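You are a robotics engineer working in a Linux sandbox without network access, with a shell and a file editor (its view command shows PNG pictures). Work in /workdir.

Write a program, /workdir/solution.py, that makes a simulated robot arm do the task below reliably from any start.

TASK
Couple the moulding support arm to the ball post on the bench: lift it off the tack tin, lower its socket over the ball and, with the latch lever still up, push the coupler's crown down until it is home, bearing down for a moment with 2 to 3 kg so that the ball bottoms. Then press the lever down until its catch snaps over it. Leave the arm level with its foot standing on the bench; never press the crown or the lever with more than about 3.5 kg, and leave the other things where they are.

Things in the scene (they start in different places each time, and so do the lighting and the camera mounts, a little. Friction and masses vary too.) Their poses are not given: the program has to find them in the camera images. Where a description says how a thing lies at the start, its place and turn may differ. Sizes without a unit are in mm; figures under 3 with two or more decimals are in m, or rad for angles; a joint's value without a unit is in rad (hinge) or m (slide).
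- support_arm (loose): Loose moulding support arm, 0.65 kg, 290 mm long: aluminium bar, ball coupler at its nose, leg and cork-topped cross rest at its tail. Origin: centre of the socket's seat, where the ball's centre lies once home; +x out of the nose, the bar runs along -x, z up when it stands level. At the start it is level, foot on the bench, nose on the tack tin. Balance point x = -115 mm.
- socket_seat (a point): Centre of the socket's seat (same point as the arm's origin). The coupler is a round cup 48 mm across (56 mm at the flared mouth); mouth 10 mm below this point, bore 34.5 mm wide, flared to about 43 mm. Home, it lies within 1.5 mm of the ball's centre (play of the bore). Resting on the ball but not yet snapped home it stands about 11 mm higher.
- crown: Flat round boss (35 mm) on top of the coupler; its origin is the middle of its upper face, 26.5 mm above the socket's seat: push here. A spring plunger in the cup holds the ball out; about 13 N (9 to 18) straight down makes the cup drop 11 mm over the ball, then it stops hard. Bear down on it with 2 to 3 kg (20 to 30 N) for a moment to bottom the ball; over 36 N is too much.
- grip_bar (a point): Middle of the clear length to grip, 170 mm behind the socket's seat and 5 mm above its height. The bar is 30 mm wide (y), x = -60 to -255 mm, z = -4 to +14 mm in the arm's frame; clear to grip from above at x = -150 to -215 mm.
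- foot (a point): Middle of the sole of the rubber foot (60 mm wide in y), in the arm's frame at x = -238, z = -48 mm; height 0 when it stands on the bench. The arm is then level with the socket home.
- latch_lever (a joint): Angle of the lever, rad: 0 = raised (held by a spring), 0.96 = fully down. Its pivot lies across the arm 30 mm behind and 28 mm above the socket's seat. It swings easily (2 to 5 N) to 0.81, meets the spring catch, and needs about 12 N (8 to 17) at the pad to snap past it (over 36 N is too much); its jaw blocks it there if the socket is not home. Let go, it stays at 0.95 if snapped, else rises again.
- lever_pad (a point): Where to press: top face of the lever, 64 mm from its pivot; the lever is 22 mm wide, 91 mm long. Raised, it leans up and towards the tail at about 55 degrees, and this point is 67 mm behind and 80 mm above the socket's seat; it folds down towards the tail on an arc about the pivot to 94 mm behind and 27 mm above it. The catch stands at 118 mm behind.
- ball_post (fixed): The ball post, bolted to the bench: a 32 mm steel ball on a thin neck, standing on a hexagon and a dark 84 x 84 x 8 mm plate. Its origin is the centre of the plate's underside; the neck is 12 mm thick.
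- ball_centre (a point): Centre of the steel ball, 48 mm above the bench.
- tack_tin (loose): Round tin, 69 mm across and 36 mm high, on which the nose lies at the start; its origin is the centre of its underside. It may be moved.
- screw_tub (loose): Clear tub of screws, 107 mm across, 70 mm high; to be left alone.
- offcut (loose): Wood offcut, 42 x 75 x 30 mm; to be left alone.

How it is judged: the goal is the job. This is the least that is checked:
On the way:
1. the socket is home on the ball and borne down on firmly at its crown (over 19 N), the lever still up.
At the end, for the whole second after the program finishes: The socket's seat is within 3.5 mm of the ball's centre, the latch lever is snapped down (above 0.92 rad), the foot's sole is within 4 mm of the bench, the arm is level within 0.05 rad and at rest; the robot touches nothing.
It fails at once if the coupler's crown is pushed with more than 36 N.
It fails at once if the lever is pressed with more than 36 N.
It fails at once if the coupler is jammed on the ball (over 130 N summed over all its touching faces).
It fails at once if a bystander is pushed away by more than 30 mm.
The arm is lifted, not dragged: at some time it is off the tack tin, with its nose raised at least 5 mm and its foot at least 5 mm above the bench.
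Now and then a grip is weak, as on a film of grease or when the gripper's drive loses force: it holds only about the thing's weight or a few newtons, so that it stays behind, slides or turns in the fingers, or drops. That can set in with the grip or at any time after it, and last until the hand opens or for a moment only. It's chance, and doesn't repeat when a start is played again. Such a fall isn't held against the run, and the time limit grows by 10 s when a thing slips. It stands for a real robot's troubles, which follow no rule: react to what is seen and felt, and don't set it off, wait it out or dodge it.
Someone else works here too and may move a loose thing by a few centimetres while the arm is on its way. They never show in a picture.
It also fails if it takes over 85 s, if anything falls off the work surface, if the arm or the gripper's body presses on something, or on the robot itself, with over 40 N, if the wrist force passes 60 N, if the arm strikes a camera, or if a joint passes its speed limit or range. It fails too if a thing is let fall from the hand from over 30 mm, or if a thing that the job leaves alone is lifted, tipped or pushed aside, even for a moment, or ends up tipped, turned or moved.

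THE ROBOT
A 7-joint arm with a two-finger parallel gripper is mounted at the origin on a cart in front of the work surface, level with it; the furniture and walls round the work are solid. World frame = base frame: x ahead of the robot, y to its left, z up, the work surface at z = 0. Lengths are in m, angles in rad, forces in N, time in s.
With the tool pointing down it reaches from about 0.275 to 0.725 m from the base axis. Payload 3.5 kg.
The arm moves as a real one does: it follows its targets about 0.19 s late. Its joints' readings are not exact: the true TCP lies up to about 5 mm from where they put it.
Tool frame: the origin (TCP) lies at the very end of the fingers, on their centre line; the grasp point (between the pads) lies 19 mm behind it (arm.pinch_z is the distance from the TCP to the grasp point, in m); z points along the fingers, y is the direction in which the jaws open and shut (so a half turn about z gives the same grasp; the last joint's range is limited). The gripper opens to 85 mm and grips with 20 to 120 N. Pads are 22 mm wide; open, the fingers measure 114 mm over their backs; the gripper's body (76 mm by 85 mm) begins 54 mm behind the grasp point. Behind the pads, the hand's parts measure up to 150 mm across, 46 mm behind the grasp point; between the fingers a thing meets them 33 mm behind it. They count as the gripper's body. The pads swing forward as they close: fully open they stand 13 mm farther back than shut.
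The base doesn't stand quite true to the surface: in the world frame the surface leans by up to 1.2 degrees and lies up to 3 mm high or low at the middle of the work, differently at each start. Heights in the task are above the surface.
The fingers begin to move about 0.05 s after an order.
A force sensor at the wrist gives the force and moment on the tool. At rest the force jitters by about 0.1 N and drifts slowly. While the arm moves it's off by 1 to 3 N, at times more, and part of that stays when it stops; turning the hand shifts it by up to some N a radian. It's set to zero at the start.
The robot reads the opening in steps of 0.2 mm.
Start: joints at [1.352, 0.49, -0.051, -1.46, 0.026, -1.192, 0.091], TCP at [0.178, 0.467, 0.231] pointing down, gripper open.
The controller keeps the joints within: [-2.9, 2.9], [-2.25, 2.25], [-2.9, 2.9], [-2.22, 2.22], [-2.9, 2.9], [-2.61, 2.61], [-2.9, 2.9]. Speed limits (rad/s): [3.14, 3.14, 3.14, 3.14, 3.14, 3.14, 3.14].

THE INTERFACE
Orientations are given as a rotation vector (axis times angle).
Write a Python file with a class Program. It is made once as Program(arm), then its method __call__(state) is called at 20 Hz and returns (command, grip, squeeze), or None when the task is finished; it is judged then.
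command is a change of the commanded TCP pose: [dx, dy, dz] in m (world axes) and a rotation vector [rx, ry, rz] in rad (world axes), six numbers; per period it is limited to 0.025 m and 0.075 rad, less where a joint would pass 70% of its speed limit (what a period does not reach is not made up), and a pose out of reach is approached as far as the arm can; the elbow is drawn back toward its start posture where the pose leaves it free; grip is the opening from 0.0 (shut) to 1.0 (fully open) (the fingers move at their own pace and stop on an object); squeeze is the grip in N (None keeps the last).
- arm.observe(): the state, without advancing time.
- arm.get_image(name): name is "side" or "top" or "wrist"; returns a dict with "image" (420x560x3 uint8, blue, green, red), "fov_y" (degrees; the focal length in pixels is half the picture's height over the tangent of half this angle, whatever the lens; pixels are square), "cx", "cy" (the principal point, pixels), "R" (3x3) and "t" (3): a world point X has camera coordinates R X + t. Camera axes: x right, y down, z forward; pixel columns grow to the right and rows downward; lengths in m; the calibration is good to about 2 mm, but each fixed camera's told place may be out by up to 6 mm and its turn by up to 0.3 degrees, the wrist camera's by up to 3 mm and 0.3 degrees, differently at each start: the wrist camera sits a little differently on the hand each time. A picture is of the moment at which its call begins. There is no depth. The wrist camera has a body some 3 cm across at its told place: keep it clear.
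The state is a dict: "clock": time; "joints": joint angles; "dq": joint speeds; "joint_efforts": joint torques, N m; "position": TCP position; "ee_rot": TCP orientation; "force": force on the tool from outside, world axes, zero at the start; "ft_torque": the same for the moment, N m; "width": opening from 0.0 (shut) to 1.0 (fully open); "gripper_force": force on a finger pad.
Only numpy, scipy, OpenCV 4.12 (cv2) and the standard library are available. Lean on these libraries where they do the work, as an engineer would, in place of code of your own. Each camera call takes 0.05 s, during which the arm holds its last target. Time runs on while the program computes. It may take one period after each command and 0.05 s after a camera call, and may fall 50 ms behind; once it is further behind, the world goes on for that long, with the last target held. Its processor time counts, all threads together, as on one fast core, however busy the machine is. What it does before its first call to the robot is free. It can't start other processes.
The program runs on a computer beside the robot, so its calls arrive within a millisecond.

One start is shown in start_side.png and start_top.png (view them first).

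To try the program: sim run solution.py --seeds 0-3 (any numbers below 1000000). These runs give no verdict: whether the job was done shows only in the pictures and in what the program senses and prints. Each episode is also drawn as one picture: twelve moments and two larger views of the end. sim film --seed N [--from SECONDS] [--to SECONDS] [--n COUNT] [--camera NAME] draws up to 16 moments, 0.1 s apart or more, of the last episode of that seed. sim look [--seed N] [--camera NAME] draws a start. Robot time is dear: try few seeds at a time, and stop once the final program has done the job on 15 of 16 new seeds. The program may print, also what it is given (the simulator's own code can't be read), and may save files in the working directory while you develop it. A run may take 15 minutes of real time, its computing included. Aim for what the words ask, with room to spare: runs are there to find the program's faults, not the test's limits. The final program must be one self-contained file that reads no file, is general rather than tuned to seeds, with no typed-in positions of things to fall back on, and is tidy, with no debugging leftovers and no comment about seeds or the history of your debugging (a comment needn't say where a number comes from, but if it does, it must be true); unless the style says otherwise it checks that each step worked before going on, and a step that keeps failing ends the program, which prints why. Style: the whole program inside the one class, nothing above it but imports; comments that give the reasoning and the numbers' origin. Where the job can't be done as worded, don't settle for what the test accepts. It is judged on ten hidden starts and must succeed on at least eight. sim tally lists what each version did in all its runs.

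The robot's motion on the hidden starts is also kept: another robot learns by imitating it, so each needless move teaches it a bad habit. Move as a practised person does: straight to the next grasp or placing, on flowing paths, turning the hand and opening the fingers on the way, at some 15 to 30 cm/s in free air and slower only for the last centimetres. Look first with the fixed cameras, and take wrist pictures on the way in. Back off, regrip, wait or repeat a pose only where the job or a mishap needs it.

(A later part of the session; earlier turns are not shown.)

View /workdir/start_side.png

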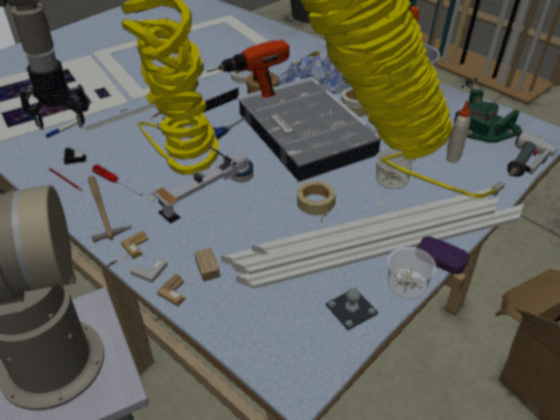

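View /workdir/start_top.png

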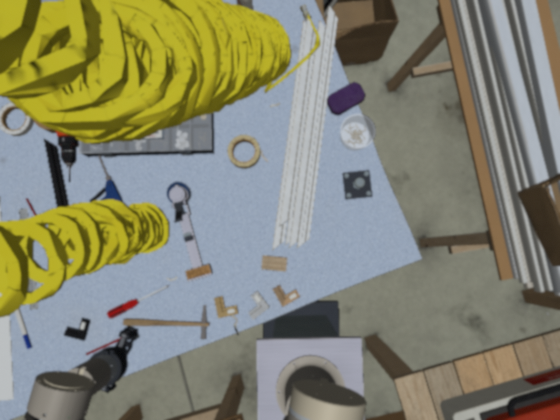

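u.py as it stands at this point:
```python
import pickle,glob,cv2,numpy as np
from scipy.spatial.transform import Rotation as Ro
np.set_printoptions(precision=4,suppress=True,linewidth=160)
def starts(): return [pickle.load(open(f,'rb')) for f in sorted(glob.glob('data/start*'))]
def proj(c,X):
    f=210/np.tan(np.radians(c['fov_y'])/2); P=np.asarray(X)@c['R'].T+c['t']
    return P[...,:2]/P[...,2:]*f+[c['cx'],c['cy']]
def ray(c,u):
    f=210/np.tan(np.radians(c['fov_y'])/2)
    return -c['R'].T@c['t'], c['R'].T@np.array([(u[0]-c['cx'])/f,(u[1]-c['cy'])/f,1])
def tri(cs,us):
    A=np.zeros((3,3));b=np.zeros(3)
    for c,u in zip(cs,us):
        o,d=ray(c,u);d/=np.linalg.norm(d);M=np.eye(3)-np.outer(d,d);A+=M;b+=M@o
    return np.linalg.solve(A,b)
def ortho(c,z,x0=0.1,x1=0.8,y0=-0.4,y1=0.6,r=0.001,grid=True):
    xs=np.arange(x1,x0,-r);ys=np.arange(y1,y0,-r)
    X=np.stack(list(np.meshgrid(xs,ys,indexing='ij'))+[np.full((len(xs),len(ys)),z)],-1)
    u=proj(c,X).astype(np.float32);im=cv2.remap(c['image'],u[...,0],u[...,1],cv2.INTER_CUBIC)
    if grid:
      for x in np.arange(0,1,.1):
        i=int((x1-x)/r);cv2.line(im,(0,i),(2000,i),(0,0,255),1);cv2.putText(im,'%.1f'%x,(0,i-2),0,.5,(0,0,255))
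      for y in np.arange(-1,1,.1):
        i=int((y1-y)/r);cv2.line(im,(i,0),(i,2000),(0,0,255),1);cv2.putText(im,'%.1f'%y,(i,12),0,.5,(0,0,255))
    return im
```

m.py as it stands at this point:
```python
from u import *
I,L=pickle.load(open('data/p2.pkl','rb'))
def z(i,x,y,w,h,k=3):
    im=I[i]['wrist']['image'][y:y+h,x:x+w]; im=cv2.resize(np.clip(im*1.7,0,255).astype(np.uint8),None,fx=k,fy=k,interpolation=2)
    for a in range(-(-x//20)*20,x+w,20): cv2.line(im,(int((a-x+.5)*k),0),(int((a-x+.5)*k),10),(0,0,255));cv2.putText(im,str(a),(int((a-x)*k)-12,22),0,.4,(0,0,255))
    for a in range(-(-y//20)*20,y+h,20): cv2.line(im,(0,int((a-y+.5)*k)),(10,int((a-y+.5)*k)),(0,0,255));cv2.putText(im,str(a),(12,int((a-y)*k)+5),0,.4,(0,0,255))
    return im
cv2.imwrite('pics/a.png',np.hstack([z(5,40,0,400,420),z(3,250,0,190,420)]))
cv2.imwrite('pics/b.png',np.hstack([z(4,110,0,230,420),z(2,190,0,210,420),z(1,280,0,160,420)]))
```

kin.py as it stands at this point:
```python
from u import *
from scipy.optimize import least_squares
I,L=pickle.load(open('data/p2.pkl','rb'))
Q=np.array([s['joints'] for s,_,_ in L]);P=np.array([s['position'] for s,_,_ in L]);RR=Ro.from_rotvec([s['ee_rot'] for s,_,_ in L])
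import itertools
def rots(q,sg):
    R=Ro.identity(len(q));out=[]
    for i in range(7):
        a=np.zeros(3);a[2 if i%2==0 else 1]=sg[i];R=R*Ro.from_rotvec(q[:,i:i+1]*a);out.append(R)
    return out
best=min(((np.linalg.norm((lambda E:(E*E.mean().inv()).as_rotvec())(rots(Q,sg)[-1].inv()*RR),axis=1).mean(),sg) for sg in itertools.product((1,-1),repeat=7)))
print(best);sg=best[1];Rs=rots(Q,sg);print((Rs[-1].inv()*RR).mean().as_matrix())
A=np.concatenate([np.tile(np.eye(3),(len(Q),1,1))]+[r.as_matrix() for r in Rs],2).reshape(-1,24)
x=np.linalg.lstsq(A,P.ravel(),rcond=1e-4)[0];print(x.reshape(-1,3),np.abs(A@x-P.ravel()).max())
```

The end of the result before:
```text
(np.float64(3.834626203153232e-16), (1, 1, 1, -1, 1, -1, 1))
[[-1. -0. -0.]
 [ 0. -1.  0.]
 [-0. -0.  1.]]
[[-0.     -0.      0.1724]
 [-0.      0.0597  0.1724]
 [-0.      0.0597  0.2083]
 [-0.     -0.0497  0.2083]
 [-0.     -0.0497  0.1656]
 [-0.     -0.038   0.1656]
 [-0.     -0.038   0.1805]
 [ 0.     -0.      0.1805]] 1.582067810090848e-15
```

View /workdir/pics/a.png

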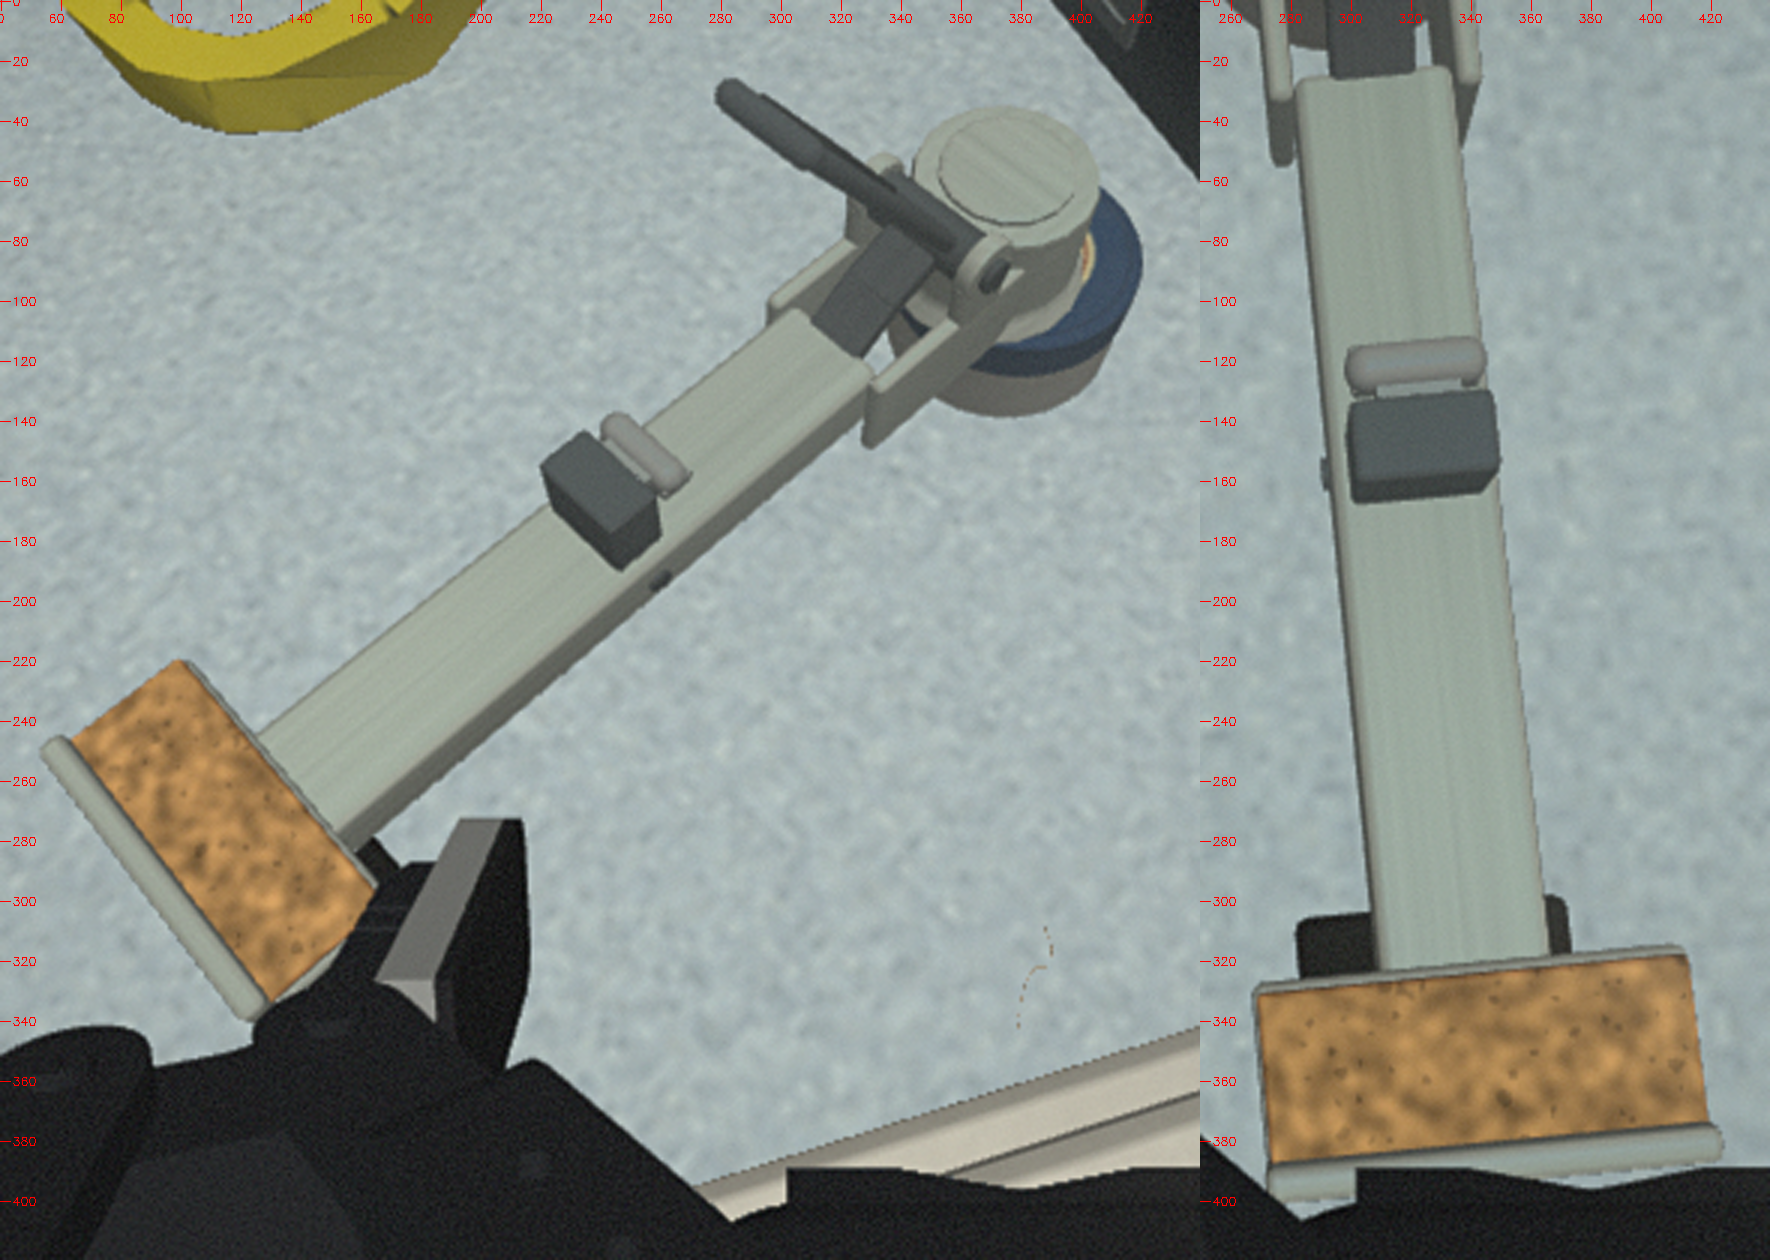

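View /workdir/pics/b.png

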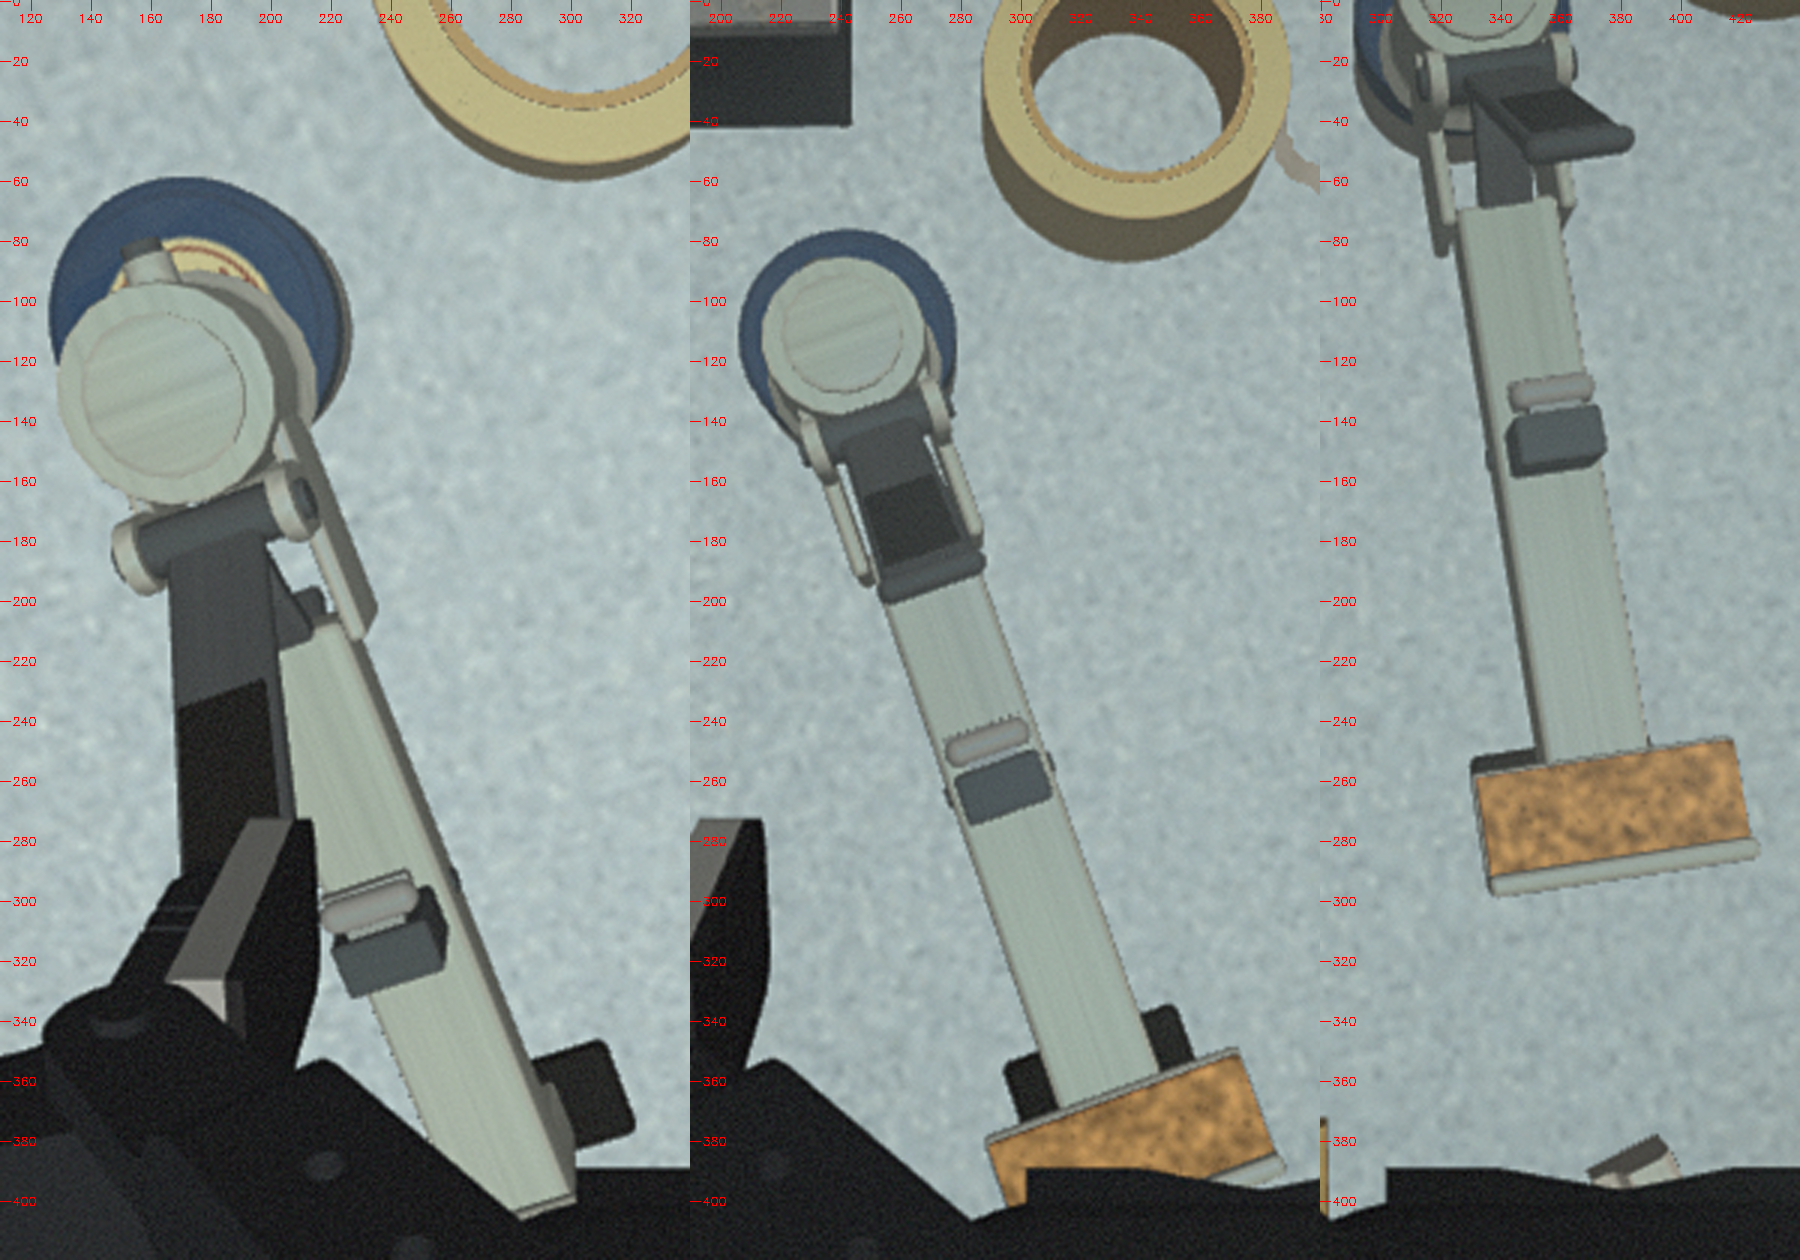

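```bash
cd /workdir; cat > m.py <<'E'
from u import *
I,L=pickle.load(open('data/p2.pkl','rb'))
off={5:(40,0),3:(250,1200),1:(280,1320),2:(190,690),4:(110,0)}
F=dict(cFL={5:(181,660),3:(1258,995),1:(1476,777),2:(988,1146)},cFR={5:(377,886),3:(1687,955),1:(1733,740),2:(1240,1057)},
cRL={5:(72,738),3:(1270,1163),1:(1491,877)},cRR={5:(272,1002),3:(1708,1123),1:(1752,838)},
kFL={5:(584,431),3:(1349,402),1:(1518,415),2:(955,780)},kFR={5:(655,498),3:(1493,390),1:(1599,404),2:(1036,749)},
kRL={5:(541,465),3:(1352,478),1:(1524,460),2:(970,825)},kRR={5:(610,533),3:(1499,466),1:(1607,449),2:(1052,793)},
crown={5:(1006,167),2:(842,333),4:(163,395)},bL={5:(797,308),3:(1298,80),1:(1459,210)},bR={5:(873,372),3:(1450,67),1:(1555,197)},
tip={1:(1581,144),2:(932,577),5:(770,122)},roll={5:(645,452),3:(1416,364),1:(1551,389),2:(988,741),4:(369,905)},
fence={5:(152,878),3:(1495,1162),1:(1624,867)},footR={3:(1565,897),2:(1176,1003),4:(604,1040)},footL={3:(1297,920),2:(1003,1063),1:(1471,760)},
padF={1:(1537,90),2:(898,484),4:(222,693)})
X={}
for k,v in F.items():
    cs=[I[i]['wrist'] for i in v];us=[np.array([off[i][0]+(p[0]-off[i][1])/3-.5,p[1]/3-.5]) for i,p in v.items()]
    X[k]=tri(cs,us);print(k,X[k],[np.round(proj(c,X[k])-u,1) for c,u in zip(cs,us)])
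c=(X['cFL']+X['cFR'])/2;d=X['crown']-c;R=Ro.from_euler('z',np.arctan2(d[1],d[0])).as_matrix();o=X['crown']-[0,0,.0265]
print(o,np.arctan2(d[1],d[0]))
for k in X: print(k,((X[k]-o)@R*1000).round(1))
# hose hull with wrist views
D=starts()
cams=[d[n] for d in D for n in('top','side')]
def mask(c):
    h=cv2.cvtColor(c['image'],cv2.COLOR_BGR2HSV);m=((h[...,0]>20)&(h[...,0]<35)&(h[...,1]>130)).astype(np.uint8);m=cv2.morphologyEx(m,cv2.MORPH_OPEN,np.ones((3,3)))
    return cv2.morphologyEx(m,cv2.MORPH_CLOSE,np.ones((31,31)))
for z in (0.05,0.1,0.2,0.3,0.4,0.5,0.55,0.6,.7):
    acc=0
    for c in cams+[I[6]['wrist'],I[7]['wrist']]*3:
        c=dict(c);c['image']=1-mask(c)
        acc=acc+ortho(c,z,0.3,.7,.2,.7,.005,False).clip(0,1).astype(int)
    n,l,s,ce=cv2.connectedComponentsWithStats((acc<=2).astype(np.uint8))
    print(z,[('x %.3f..%.3f y %.3f..%.3f'%(.7-(a[1]+a[3])*.005,.7-a[1]*.005,.7-(a[0]+a[2])*.005,.7-a[0]*.005)) for a in s[1:] if a[4]>20])
E
python3 m.py
cat > kin.py <<'E'
from u import *
SG=(1,1,1,-1,1,-1,1)
OFF=[(0,0,.3448),(0,.1194,0),(0,0,.4166),(0,-.0994,0),(0,0,.3312),(0,-.076,0),(0,0,.361)]
def fk(q):
    R=np.eye(3);p=np.zeros(3);out=[]
    for i in range(7):
        a=np.zeros(3);a[2 if i%2==0 else 1]=SG[i];R=R@Ro.from_rotvec(q[i]*a).as_matrix();p=p+R@OFF[i];out.append((p,R))
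    return out
if __name__=='__main__':
    I,L=pickle.load(open('data/p2.pkl','rb'));ims=[]
    for i,n in ((4,'top'),(11,'top'),(6,'side'),(11,'side')):
        d=I[i];F=fk(d['st']['joints']);im=cv2.resize(d[n]['image'],None,fx=1.5,fy=1.5);print(F[-1][0]-d['st']['position'])
        for (p,R),r,ys in ((F[4],.045,(-.11,0,.065)),(F[2],.065,(-.16,0,.09))):
            for y in ys:
                t=np.linspace(0,6.28,40);X=p+np.c_[r*np.cos(t),t*0+y,r*np.sin(t)]@R.T
                cv2.polylines(im,[(proj(d[n],X)*1.5).astype(np.int32)],1,(0,0,255))
        ims.append(im)
    cv2.imwrite('pics/a.png',np.vstack([np.hstack(ims[:2]),np.hstack(ims[2:])]))
E
python3 kin.py
```

View /workdir/pics/a.png

```text
cFL [0.4022 0.2372 0.0632] [array([ 2.3, -2.6]), array([ 2.2, -0.2]), array([-0. ,  3.3]), array([-0.5, -0.7])]
cFR [0.427  0.1695 0.0696] [array([ 2.6, -1.8]), array([1.5, 0.5]), array([0.6, 2.2]), array([-1.3, -0.1])]
cRL [0.3764 0.2286 0.0644] [array([ 1.7, -2. ]), array([ 2. , -1.2]), array([-0.4,  2.4])]
cRR [0.4008 0.1585 0.0649] [array([ 2.5, -2.6]), array([ 1.4, -0.7]), array([-0. ,  2.7])]
kFL [0.5027 0.2462 0.0757] [array([ 2.7, -3.4]), array([2.9, 2. ]), array([-0.8,  3.5]), array([-0.7, -1. ])]
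kFR [0.5108 0.2239 0.0746] [array([ 3.3, -3.2]), array([0.9, 2. ]), array([-0.1,  3.1]), array([-0.5, -0.6])]
kRL [0.4906 0.2423 0.0752] [array([ 2.5, -3.2]), array([3.6, 1.4]), array([-0.9,  3.6]), array([-0.9, -1.1])]
kRR [0.4985 0.2197 0.075 ] [array([ 3.5, -3. ]), array([1.4, 1.4]), array([-0.3,  3.2]), array([-0.6, -0.2])]
crown [0.6282 0.2776 0.0674] [array([ 0.1, -1.1]), array([0.6, 1.6]), array([-0.1, -1.6])]
bL [0.5689 0.2725 0.0513] [array([ 2.1, -2.3]), array([1.4, 1.9]), array([-0.9,  1.6])]
bR [0.5769 0.2448 0.0541] [array([ 2.8, -2.6]), array([0.6, 2.1]), array([-0.6,  2. ])]
tip [0.5495 0.2501 0.1403] [array([-0.3,  4. ]), array([-0.3, -0.7]), array([ 2.7, -2.8])]
roll [0.5121 0.2369 0.0753] [array([ 0.8, -4.5]), array([2.7, 1.7]), array([1.1, 3.4]), array([-0.3,  0.4]), array([-1. , -2.8])]
fence [0.3857 0.1921 0.0648] [array([ 3. , -2.9]), array([ 1.3, -0.8]), array([0.2, 3.1])]
footR [0.4268 0.1753 0.0043] [array([1.7, 0.1]), array([-0.7,  0.6]), array([-0.4, -0.5])]
footL [0.4077 0.2319 0.0024] [array([ 1.3, -0.9]), array([-1. ,  0.3]), array([0.2, 0.6])]
padF [0.5757 0.2589 0.1151] [array([1.8, 1.7]), array([ 0.2, -0.4]), array([-3.3, -0.7])]
[0.6282 0.2776 0.0409] 0.33480338737143556
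cFL [-226.7   36.1   22.2]
cFR [-225.5  -36.1   28.6]
cRL [-253.9   36.4   23.5]
cRR [-253.9  -37.7   24. ]
kFL [-128.8   11.5   34.7]
kFR [-128.6  -12.2   33.7]
kRL [-141.5   11.8   34.3]
kRR [-141.5  -12.1   34.1]
crown [ 0.   0.  26.5]
bL [-57.7  14.6  10.3]
bR [-59.3 -14.1  13.2]
tip [-83.4  -0.1  99.3]
roll [-123.    -0.4   34.3]
fence [-257.1   -1.1   23.9]
footR [-223.9  -30.5  -36.7]
footL [-223.3   29.3  -38.5]
padF [-55.8  -0.4  74.1]
0.05 ['x 0.410..0.565 y 0.415..0.700']
0.1 ['x 0.410..0.560 y 0.405..0.700']
0.2 ['x 0.420..0.545 y 0.380..0.700']
0.3 ['x 0.400..0.545 y 0.355..0.700']
0.4 ['x 0.400..0.530 y 0.335..0.700']
0.5 ['x 0.365..0.520 y 0.355..0.700']
0.55 ['x 0.675..0.700 y 0.625..0.695', 'x 0.635..0.700 y 0.200..0.540', 'x 0.385..0.515 y 0.310..0.700']
0.6 ['x 0.300..0.700 y 0.285..0.700', 'x 0.625..0.700 y 0.200..0.530']
0.7 ['x 0.300..0.700 y 0.200..0.700']
[ 0.     -0.      0.0001]
[-0.     -0.      0.0001]
[ 0.     -0.0001  0.0001]
[-0.     -0.      0.0001]
```

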